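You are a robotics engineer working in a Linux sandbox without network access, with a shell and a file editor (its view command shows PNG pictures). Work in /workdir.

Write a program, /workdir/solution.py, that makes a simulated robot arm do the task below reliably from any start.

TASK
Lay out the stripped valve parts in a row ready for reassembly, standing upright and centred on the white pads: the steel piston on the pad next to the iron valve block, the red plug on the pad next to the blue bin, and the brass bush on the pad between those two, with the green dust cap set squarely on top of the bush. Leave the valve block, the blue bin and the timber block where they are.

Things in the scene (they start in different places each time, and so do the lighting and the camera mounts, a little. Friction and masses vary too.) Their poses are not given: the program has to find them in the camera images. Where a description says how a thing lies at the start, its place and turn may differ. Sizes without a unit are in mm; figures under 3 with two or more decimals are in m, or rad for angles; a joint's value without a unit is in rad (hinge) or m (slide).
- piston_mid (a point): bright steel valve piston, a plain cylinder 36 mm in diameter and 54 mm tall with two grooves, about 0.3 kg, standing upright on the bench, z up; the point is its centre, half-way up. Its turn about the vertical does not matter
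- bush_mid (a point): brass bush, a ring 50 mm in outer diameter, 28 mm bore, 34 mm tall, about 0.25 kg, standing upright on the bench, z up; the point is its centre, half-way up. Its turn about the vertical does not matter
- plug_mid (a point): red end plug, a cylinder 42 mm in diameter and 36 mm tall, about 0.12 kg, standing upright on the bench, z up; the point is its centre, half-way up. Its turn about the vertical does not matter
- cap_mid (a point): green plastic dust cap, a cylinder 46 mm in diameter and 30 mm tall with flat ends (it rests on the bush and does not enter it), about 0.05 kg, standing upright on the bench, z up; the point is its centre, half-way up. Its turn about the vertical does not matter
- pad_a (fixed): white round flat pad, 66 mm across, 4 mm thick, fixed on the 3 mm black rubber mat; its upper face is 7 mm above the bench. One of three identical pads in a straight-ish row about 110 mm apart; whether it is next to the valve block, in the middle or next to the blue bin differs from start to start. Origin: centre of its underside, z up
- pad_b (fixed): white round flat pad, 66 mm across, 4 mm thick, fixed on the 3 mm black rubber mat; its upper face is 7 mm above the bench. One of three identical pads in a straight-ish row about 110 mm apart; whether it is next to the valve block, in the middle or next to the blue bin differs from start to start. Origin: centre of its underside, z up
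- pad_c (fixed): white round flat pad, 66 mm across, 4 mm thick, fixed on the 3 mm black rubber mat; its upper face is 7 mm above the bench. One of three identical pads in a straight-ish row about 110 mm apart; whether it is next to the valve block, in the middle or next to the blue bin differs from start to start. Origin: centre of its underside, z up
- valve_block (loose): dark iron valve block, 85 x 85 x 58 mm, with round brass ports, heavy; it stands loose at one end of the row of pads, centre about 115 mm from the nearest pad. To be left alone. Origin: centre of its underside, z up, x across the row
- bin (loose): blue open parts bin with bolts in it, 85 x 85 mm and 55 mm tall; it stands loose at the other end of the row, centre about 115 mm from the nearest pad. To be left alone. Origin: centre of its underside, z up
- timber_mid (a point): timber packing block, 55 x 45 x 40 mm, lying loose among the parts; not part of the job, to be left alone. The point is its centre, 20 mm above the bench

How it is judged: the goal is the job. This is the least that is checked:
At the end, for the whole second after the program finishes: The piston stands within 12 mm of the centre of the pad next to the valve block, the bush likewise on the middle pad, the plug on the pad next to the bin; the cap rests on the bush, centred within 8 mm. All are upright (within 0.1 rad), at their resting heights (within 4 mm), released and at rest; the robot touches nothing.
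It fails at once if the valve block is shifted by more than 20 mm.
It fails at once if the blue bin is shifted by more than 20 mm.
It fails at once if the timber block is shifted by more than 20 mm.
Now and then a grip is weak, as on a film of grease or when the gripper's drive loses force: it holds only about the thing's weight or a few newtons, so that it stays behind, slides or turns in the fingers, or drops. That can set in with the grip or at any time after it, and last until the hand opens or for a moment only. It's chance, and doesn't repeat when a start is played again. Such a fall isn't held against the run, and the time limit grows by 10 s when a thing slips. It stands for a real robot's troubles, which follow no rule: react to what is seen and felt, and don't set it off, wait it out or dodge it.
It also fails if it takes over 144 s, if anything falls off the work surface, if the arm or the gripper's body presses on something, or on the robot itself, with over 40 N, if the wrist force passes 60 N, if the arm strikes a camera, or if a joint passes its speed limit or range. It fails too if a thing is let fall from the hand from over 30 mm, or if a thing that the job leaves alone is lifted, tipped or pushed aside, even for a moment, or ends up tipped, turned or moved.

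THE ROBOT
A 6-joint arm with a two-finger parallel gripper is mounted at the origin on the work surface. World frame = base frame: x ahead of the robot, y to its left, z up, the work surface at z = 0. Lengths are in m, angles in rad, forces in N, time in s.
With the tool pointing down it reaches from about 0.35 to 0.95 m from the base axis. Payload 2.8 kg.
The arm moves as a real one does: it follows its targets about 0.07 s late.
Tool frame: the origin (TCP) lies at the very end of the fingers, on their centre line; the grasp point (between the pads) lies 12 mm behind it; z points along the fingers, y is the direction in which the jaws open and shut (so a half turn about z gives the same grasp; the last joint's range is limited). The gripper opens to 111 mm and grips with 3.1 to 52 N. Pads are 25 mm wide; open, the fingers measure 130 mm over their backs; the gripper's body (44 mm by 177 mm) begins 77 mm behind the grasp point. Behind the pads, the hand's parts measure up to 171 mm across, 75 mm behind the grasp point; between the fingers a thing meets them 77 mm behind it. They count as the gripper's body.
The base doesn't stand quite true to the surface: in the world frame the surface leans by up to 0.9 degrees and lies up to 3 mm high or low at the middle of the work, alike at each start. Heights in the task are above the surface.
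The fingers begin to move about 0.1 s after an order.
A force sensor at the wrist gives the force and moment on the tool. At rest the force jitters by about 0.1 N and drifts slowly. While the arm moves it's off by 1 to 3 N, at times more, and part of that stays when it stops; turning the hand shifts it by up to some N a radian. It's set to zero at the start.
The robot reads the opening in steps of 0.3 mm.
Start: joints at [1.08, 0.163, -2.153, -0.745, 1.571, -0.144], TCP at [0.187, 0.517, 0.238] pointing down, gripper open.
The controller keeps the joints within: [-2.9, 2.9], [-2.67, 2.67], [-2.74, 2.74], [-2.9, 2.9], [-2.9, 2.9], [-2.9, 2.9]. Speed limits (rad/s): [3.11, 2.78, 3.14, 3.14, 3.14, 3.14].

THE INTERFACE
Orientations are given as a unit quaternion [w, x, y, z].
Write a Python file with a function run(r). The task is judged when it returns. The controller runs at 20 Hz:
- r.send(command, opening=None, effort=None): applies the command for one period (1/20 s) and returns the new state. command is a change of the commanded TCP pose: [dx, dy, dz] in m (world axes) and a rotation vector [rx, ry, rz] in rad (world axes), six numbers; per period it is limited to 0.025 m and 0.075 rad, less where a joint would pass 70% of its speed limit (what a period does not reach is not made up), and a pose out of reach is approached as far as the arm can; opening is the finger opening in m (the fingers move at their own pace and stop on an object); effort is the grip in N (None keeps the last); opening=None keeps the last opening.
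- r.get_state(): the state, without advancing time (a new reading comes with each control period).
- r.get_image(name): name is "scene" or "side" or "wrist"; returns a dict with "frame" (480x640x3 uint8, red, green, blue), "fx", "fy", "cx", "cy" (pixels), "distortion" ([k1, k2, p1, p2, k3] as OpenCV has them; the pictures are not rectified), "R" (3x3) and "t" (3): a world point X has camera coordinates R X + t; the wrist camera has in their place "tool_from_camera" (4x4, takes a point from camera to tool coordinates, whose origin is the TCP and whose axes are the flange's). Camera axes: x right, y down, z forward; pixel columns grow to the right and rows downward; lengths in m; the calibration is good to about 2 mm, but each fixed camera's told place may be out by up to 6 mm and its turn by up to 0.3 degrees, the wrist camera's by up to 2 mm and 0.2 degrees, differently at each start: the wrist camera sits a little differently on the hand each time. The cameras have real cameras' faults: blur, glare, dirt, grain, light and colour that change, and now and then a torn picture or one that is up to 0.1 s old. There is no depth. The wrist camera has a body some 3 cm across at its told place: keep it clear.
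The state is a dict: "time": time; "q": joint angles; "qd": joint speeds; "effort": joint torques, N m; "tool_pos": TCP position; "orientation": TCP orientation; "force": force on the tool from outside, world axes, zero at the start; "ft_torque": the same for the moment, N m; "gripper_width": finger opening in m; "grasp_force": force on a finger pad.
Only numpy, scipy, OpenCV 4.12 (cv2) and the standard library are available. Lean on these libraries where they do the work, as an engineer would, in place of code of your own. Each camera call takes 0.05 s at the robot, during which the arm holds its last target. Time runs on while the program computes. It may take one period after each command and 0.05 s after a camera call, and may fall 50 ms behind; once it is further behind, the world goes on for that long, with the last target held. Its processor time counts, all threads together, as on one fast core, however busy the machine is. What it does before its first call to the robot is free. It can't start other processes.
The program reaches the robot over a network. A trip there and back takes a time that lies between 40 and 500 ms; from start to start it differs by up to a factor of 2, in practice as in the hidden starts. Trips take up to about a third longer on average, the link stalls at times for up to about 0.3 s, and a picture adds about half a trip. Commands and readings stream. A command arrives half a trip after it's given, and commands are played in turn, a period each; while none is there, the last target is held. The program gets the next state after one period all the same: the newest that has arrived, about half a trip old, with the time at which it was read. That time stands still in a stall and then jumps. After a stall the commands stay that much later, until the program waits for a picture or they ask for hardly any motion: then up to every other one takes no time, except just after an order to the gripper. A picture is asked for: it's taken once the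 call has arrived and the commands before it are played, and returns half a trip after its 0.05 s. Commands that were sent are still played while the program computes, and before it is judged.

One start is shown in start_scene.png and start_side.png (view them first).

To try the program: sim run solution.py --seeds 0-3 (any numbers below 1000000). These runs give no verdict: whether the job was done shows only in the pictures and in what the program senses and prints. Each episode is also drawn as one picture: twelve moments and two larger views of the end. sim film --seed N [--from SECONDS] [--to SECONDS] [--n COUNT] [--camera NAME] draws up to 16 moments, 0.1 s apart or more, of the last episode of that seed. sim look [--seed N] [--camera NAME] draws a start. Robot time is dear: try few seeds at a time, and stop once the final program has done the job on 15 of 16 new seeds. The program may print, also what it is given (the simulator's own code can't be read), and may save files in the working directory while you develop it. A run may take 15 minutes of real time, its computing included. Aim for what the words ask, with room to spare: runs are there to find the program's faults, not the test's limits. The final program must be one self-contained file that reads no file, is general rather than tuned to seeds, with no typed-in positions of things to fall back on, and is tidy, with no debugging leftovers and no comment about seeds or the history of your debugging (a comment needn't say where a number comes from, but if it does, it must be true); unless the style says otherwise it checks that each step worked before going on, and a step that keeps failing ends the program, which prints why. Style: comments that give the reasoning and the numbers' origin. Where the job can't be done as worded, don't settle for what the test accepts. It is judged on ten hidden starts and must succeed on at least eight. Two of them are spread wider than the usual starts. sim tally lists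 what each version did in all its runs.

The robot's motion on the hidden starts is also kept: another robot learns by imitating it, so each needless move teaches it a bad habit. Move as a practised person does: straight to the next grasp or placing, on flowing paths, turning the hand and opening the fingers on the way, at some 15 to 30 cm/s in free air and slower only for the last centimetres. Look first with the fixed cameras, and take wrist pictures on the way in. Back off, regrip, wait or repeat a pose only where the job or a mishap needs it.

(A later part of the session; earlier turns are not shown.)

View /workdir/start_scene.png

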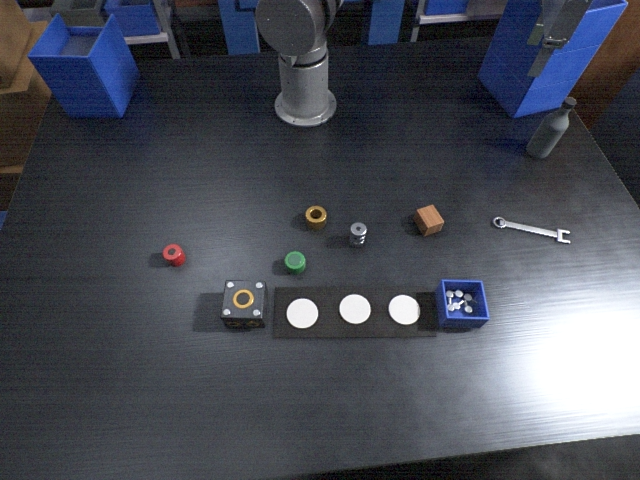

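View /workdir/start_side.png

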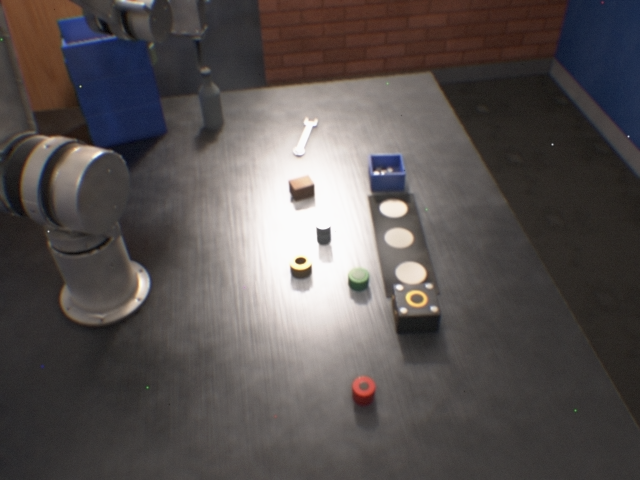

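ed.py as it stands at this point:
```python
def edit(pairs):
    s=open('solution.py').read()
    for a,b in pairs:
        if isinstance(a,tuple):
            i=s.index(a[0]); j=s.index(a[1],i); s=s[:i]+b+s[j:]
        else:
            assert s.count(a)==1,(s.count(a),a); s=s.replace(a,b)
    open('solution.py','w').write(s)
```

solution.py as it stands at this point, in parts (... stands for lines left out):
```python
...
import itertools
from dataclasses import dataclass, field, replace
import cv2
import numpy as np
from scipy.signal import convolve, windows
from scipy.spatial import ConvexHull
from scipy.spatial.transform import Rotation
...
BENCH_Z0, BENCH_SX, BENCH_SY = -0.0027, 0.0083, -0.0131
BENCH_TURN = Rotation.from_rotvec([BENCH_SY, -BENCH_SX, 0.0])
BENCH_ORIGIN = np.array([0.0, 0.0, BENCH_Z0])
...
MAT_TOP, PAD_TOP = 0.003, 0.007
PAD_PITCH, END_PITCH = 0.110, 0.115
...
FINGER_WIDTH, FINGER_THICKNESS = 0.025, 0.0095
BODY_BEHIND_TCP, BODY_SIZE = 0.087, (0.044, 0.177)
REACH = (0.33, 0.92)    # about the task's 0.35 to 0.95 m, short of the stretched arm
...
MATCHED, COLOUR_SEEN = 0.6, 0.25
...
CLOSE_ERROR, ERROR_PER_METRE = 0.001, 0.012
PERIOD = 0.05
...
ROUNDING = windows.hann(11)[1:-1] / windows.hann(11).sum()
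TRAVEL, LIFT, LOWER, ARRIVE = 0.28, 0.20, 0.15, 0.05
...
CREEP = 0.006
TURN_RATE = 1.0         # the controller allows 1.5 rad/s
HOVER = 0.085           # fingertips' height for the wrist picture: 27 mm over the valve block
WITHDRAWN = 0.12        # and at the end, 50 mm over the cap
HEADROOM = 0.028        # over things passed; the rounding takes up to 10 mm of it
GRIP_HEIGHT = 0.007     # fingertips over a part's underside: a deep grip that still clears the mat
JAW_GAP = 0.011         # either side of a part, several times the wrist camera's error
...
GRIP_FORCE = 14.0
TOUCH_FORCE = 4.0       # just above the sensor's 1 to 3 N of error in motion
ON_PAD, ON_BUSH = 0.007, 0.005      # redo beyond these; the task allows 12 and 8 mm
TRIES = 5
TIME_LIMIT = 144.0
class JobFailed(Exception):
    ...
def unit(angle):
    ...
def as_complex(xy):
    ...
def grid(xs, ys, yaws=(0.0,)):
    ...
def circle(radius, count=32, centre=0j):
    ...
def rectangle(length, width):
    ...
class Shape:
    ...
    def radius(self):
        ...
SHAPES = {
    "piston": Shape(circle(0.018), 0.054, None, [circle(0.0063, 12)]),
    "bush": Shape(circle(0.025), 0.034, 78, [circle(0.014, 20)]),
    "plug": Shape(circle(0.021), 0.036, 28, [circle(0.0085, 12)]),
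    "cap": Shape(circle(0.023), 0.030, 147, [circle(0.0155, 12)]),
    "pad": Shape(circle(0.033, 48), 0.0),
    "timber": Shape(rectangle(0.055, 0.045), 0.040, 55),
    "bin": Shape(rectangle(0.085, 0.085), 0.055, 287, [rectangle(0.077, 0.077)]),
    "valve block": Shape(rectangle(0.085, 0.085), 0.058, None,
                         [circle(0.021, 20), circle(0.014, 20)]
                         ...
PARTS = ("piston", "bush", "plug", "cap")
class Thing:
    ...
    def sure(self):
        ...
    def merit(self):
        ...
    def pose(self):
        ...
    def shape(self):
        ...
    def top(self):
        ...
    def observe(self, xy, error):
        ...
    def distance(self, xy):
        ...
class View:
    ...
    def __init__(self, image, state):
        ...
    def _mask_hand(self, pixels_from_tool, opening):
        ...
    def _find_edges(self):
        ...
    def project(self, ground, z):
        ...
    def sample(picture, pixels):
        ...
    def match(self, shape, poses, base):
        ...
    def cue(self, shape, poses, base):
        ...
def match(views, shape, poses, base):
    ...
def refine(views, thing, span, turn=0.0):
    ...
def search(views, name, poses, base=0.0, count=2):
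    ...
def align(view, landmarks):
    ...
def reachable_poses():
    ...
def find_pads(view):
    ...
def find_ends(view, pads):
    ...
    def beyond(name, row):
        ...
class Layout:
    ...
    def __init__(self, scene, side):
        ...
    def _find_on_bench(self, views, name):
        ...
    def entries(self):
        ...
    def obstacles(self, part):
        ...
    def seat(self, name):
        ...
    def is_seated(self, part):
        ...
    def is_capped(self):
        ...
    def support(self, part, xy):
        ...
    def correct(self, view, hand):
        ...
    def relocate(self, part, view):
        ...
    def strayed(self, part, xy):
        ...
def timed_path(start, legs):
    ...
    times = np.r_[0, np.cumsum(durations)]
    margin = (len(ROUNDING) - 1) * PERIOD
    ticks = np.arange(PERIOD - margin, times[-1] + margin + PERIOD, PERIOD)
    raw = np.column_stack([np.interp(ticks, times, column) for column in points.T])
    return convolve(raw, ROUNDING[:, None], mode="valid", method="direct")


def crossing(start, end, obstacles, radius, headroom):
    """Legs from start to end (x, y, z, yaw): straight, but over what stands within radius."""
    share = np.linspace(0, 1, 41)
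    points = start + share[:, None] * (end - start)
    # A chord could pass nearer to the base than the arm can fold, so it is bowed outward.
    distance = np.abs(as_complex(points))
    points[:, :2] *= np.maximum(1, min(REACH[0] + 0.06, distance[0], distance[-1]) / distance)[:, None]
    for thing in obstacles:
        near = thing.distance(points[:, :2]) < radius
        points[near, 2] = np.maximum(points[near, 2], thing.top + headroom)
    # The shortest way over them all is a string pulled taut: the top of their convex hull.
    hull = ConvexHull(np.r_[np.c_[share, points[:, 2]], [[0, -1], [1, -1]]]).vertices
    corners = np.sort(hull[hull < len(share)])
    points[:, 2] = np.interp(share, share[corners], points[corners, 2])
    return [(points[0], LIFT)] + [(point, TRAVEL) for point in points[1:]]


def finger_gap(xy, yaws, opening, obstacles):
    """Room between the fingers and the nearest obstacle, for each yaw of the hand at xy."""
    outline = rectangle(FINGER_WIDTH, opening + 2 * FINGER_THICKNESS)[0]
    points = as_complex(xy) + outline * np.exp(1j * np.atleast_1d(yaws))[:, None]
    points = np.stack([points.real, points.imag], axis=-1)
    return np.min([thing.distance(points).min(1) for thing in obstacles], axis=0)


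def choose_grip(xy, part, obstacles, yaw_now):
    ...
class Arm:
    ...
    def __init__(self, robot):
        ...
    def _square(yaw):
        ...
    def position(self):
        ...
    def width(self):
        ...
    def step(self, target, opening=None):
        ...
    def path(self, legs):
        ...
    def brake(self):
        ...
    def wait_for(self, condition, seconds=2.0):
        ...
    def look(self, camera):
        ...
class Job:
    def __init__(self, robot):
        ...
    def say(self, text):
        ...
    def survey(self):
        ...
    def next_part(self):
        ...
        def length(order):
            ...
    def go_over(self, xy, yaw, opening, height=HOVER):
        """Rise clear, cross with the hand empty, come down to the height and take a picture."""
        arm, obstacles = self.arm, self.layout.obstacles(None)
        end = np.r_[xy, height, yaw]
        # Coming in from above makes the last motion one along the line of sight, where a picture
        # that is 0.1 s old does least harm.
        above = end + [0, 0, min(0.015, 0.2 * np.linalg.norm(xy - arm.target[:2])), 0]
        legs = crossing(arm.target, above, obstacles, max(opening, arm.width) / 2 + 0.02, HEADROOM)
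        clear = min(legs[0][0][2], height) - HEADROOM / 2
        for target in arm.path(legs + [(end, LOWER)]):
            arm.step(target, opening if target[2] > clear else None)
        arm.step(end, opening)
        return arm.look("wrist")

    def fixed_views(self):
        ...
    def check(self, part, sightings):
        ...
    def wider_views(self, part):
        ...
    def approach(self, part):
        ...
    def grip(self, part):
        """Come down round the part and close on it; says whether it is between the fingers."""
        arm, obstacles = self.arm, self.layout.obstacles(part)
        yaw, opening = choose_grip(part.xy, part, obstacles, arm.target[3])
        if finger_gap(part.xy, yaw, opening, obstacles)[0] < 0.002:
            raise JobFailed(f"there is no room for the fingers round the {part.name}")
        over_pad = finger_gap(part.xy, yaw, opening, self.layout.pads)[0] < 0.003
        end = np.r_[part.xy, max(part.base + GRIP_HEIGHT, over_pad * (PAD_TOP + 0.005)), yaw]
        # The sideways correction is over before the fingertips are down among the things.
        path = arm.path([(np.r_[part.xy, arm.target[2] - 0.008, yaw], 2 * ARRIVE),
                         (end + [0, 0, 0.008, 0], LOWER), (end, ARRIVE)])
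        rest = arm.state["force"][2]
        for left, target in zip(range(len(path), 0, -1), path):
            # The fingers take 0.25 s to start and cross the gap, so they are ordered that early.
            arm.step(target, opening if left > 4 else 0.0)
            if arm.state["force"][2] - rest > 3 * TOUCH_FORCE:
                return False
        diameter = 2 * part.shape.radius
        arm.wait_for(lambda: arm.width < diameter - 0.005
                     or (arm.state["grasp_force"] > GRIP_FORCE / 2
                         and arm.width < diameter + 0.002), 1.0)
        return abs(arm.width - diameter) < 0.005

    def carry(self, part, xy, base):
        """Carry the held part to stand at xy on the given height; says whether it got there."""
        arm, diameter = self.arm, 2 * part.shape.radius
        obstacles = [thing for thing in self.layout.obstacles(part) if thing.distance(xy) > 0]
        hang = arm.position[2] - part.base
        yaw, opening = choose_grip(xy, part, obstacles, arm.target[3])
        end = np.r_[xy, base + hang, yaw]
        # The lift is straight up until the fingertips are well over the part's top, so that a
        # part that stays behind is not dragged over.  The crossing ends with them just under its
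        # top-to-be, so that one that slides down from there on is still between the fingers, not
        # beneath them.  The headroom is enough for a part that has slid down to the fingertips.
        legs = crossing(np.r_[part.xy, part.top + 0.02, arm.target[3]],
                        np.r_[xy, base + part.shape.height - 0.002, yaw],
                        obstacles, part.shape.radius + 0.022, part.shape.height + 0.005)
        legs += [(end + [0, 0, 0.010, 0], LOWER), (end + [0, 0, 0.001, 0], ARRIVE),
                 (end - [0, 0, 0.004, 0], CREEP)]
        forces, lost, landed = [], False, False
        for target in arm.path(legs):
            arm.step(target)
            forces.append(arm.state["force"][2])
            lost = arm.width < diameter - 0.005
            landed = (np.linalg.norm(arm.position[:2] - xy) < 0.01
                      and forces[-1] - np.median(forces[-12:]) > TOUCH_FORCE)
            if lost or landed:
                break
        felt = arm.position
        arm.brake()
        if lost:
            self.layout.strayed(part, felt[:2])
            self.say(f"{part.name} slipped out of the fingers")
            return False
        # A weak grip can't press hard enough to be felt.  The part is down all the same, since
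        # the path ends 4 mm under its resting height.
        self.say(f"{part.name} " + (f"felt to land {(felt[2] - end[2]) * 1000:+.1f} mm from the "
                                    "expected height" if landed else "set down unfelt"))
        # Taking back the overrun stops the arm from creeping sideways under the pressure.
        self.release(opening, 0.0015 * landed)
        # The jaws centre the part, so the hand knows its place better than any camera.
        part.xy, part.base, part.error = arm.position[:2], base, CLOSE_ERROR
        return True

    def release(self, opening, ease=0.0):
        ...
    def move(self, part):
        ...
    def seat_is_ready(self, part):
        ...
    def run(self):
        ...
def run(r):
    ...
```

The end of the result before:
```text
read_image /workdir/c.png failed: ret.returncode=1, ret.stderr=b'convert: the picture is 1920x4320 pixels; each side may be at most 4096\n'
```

```bash
cd /workdir; sim film --seed 9 --from 29.4 --to 30.5 --n 12 --camera wrist; sim film --seed 9 --from 11.3 --to 12.4 --n 12 --camera wrist;  sim film --seed 8 --from 5.9 --to 7.0 --n 12 --camera wrist; sim film --seed 10 --from 5.4 --to 6.5 --n 12 --camera wrist; ls -t pics | head -4
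```

```text
picture: /workdir/pics/part_0_9.png
picture: /workdir/pics/part_1_9.png
picture: /workdir/pics/part_2_8.png
picture: /workdir/pics/part_3_10.png
part_3_10.png
part_2_8.png
part_1_9.png
part_0_9.png
```

View /workdir/pics/part_0_9.png

View /workdir/pics/part_1_9.png

View /workdir/pics/part_2_8.png

View /workdir/pics/part_3_10.png

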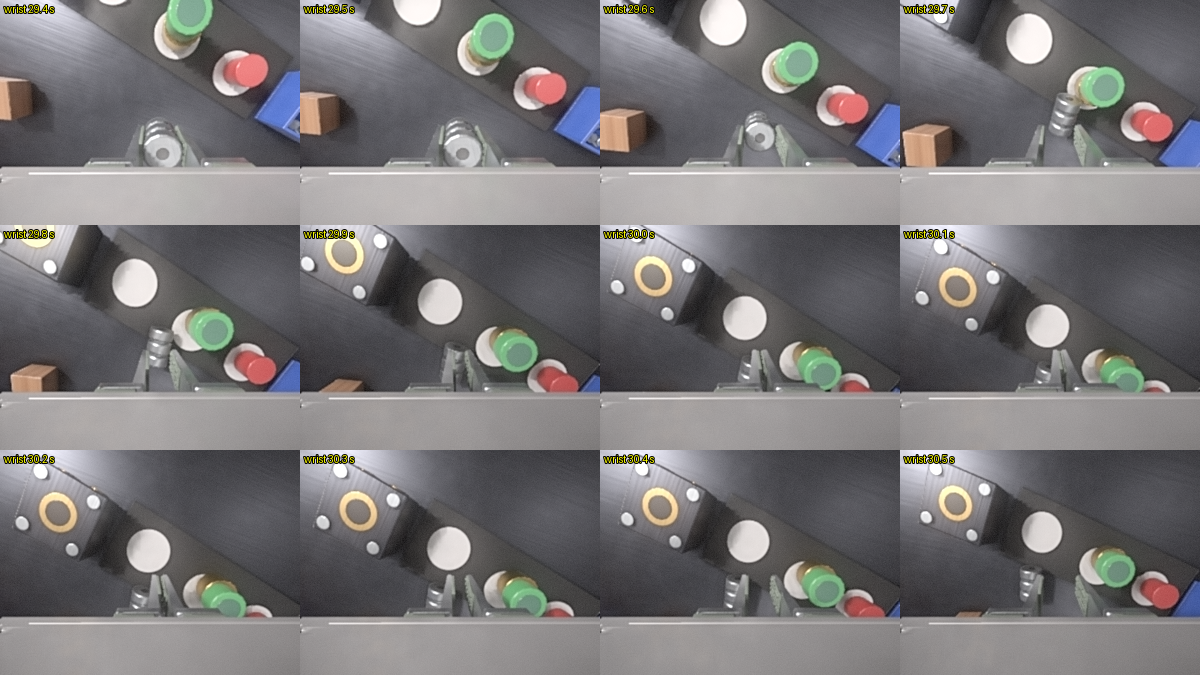

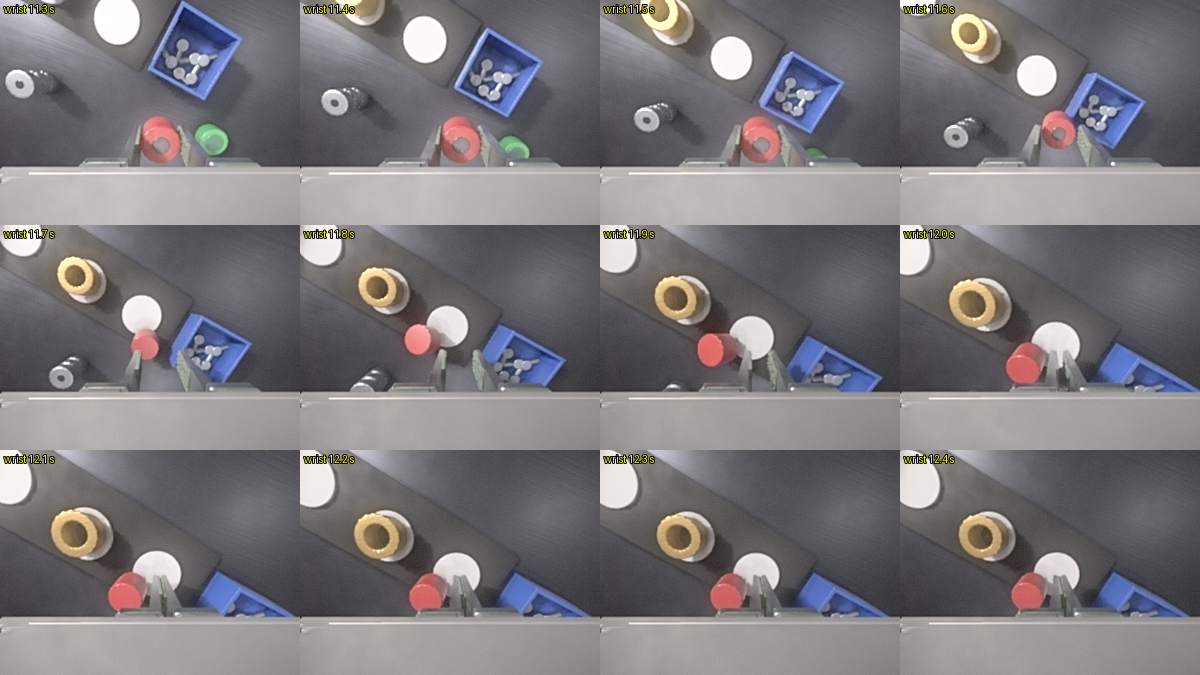

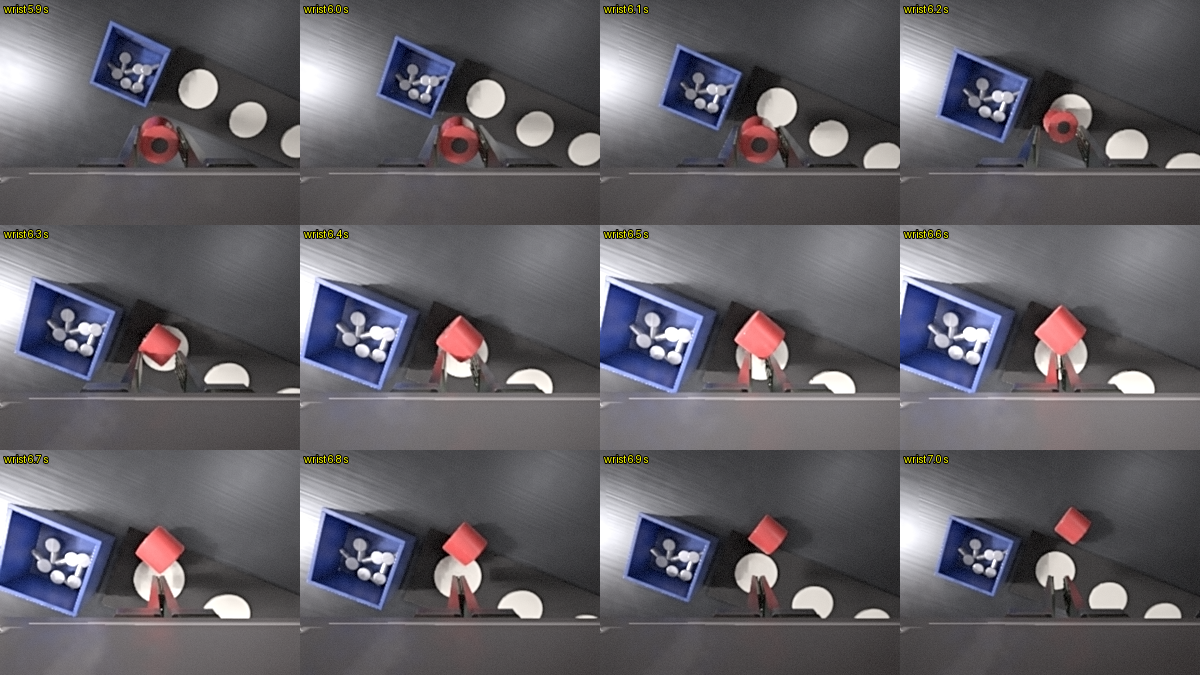

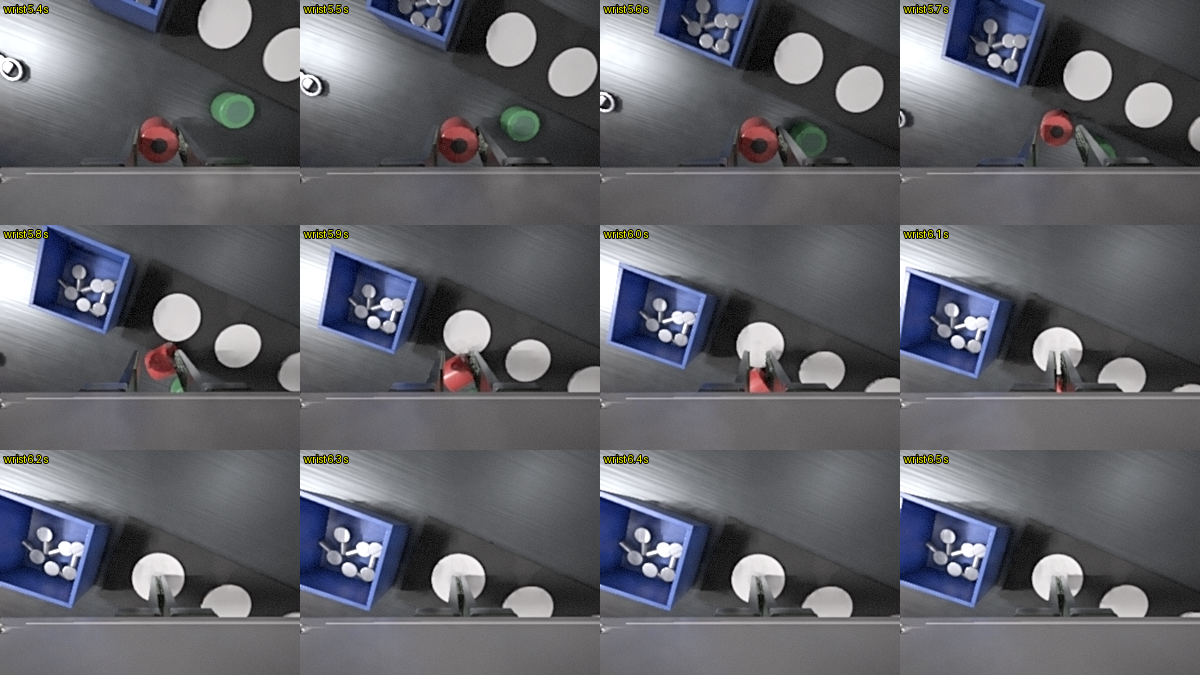

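```bash
cd /workdir; python3 - <<'E'
from ed import edit
edit([
(("def crossing(","def finger_gap("),'''def route(start, end, obstacles, radius):
    """Points (complex) along the straightest bow from start to end that avoids the obstacles."""
    share = np.linspace(0, 1, 41)
    start, end = as_complex(start), as_complex(end)
    sideways = 1j * np.exp(1j * np.angle(end - start))
    # Quadratic Bezier curves, with their middle control points on a grid about the chord.
    along, aside, _ = grid([0.5, 0.2, 0.8], np.linspace(-0.24, 0.24, 17)).T
    control = (start + along * (end - start) + aside * sideways)[:, None]
    curves = (1 - share) ** 2 * start + 2 * share * (1 - share) * control + share ** 2 * end
    points = np.stack([curves.real, curves.imag], axis=-1)
    # A stretch over a thing costs five times its length; one out of the arm's reach, far more.
    toll = 1.0 + 4 * sum(thing.distance(points) < radius for thing in obstacles)
    toll += 50 * ((np.abs(curves) < min(REACH[0] + 0.04, abs(start), abs(end)) - 0.001)
                  | (np.abs(curves) > REACH[1]))
    cost = (np.abs(np.gradient(curves, axis=1)) * toll).sum(1) + 0.01 * np.abs(aside)
    return points[cost.argmin()]


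def crossing(start, end, obstacles, radius, headroom, go_round):
    """Legs from start to end (x, y, z, yaw), over what comes within radius of the way."""
    way = route(start, end, obstacles if go_round else [], radius)
    share = np.r_[0, np.cumsum(np.linalg.norm(np.diff(way, axis=0), axis=1) + 1e-6)]
    share /= share[-1]
    points = np.c_[way, start[2:] + share[:, None] * (end[2:] - start[2:])]
    for thing in obstacles:
        near = thing.distance(way) < radius
        points[near, 2] = np.maximum(points[near, 2], thing.top + headroom)
    # The shortest way over them all is a string pulled taut: the top of their convex hull.
    hull = ConvexHull(np.r_[np.c_[share, points[:, 2]], [[0, -1], [1, -1]]]).vertices
    corners = np.sort(hull[hull < len(share)])
    points[:, 2] = np.interp(share, share[corners], points[corners, 2])
    return [(points[0], LIFT)] + [(point, TRAVEL) for point in points[1:]]


'''),
('"""Points (complex) along','"""Points along'),
("        legs = crossing(arm.target, above, obstacles, max(opening, arm.width) / 2 + 0.02, HEADROOM)\n",
"        legs = crossing(arm.target, above, obstacles, max(opening, arm.width) / 2 + 0.025,\n                        HEADROOM, go_round=False)\n"),
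("part.top + 0.02, arm","part.top + 0.015, arm"),
("obstacles, part.shape.radius + 0.022, part.shape.height + 0.005)","obstacles, part.shape.radius + 0.025, part.shape.height + 0.005,\n                        go_round=True)"),
("  The headroom is enough for a part that has slid down to the fingertips.\n","  It goes round things where it can, for a part that falls from high up or\n        # on an edge tumbles; where it can't, the headroom allows for one that has slid down.\n"),
('''        arm.wait_for(lambda: arm.width < diameter - 0.005
                     or (arm.state["grasp_force"] > GRIP_FORCE / 2
                         and arm.width < diameter + 0.002), 1.0)
''','''        arm.wait_for(lambda: arm.width < diameter - 0.005 or (
            arm.width < diameter + 0.005 and arm.state["grasp_force"] > GRIP_FORCE / 2), 1.0)
'''),
])
E
cat > an5.py <<'E'
import sys,pickle,glob
from solution import *
for f in sorted(glob.glob('data/r_*')):
    ims,tr=pickle.load(open(f,'rb'))
    L=Layout(View(*ims[0][1:3]),View(*ims[1][1:3])); o=[]
    for n,im,s,_ in ims[2:]:
        if n!='wrist': continue
        v=View(im,s); xy=BENCH_TURN.inv().apply(s['tool_pos']-BENCH_ORIGIN)[:2]
        r=max((refine([v],Thing(q,xy,0,b),0.014) for q in PARTS for b in (0,.007,.041)[:2+(q=='cap')]),key=lambda t:t.merit)
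        if r.sure: o.append('%s %.2f/%.2f m%.2f'%(r.name[:3],r.score,r.cue,max(v.match(Shape(r.shape.marks[0],0.0),r.pose+grid([-.001,0,.001],[-.001,0,.001]),r.top)[0])))
    print(f,' | '.join(o))
E
python3 an5.py
cat > t2.py <<'E'
from solution import *
import pickle,glob
out=[]
for f in sorted(glob.glob('data/p_*')):
  log=pickle.load(open(f,'rb')); L=Layout(View(*log[0][1:3]),View(*log[1][1:3]))
  m=np.full((340,500,3),255,'u1'); px=lambda p:(np.c_[p[:,1]*600+250,(p[:,0]-.28)*600]).astype('i4')
  for t in L.entries():
    p=t.shape.outline[0]*np.exp(1j*t.yaw)+as_complex(t.xy); cv2.polylines(m,[px(np.c_[p.real,p.imag])],True,(0,0,0))
  for n,c in zip(PARTS,[(90,90,90),(0,160,220),(0,0,255),(0,180,0)]):
    p=L.things[n]; s=L.seat(n); ob=[t for t in L.obstacles(p) if t.distance(s.xy)>0]
    legs=crossing(np.r_[p.xy,p.top+.015,0],np.r_[s.xy,s.top+p.shape.height-.002,0],ob,p.shape.radius+.025,p.shape.height+.005,True)
    P=np.array([l[0] for l in legs]); cv2.polylines(m,[px(P)],False,c,2); cv2.putText(m,'%.0f'%(P[:,2].max()*1e3),tuple(px(P)[0]-[8,18]),0,.5,c)
    p.xy,p.base=s.xy,s.top
  out.append(m)
cv2.imwrite('m.png',np.vstack([np.hstack(out[i:i+4]) for i in range(0,20,4)]))
E
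python3 t2.py
```

View /workdir/m.png

```text
data/r_100254004.pkl bus 1.11/0.78 m1.23 | plu 1.22/0.93 m1.33 | plu 0.78/0.97 m0.03 | cap 1.22/0.92 m1.08 | pis 0.98/0.78 m1.02
data/r_103091667.pkl bus 1.07/0.77 m1.27 | plu 1.18/0.96 m1.41 | pis 0.86/0.71 m0.92 | cap 1.12/0.96 m1.10 | cap 1.04/0.95 m1.06 | cap 1.06/0.95 m1.09 | cap 1.07/0.95 m1.08
data/r_108474528.pkl pis 0.74/0.77 m1.18 | pis 0.70/0.80 m1.18 | bus 1.06/0.71 m1.23 | plu 1.26/0.98 m1.42 | cap 1.19/0.97 m1.12 | cap 0.98/0.98 m1.16 | cap 0.97/0.98 m1.14 | cap 0.97/0.98 m1.18 | cap 0.93/0.97 m1.26
data/r_68258020.pkl bus 1.21/0.93 m1.32 | pis 0.86/0.82 m1.15 | plu 1.24/0.97 m1.39 | cap 1.20/0.96 m1.23 | cap 1.06/0.97 m1.24 | cap 1.03/0.97 m1.21 | cap 1.03/0.97 m1.23
data/r_69807761.pkl plu 1.23/0.98 m1.35 | bus 1.22/0.78 m1.32 | pis 0.77/0.84 m0.96 | cap 1.12/0.92 m1.16 | cap 0.97/0.95 m1.10 | cap 0.97/0.95 m1.09 | cap 0.94/0.93 m1.02 | bus 0.77/0.67 m0.90 | pis 0.87/0.34 m0.31 | bus 0.75/0.47 m1.15 | bus 0.76/0.48 m1.12 | bus 0.85/0.51 m1.46
data/r_73169505.pkl plu 1.23/0.98 m1.39 | plu 0.63/0.98 m0.09 | plu 0.65/0.98 m0.09 | plu 0.64/0.98 m0.07 | plu 0.66/0.98 m0.08
data/r_82893856.pkl plu 1.26/0.99 m1.41
data/r_85761370.pkl plu 1.27/0.99 m1.38 | pis 0.90/0.78 m1.17 | bus 1.19/0.51 m1.36 | cap 1.17/0.81 m0.97 | cap 0.98/0.90 m1.03 | cap 0.93/0.84 m0.88 | cap 0.95/0.86 m0.96
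data/r_98297424.pkl bus 1.02/0.69 m1.29 | pis 0.77/0.50 m1.10 | plu 0.97/0.90 m1.08 | cap 1.01/0.92 m0.65 | cap 0.69/0.75 m0.26 | cap 0.74/0.80 m0.33 | cap 0.76/0.86 m0.41 | pis 0.67/0.27 m0.26 | pis 0.62/0.26 m0.23
data/r_98994579.pkl pis 0.83/0.86 m1.22 | pis 0.83/0.87 m1.21 | bus 1.09/0.94 m1.28 | plu 1.25/0.99 m1.42 | cap 1.20/0.94 m1.25 | cap 1.08/0.96 m1.25
```

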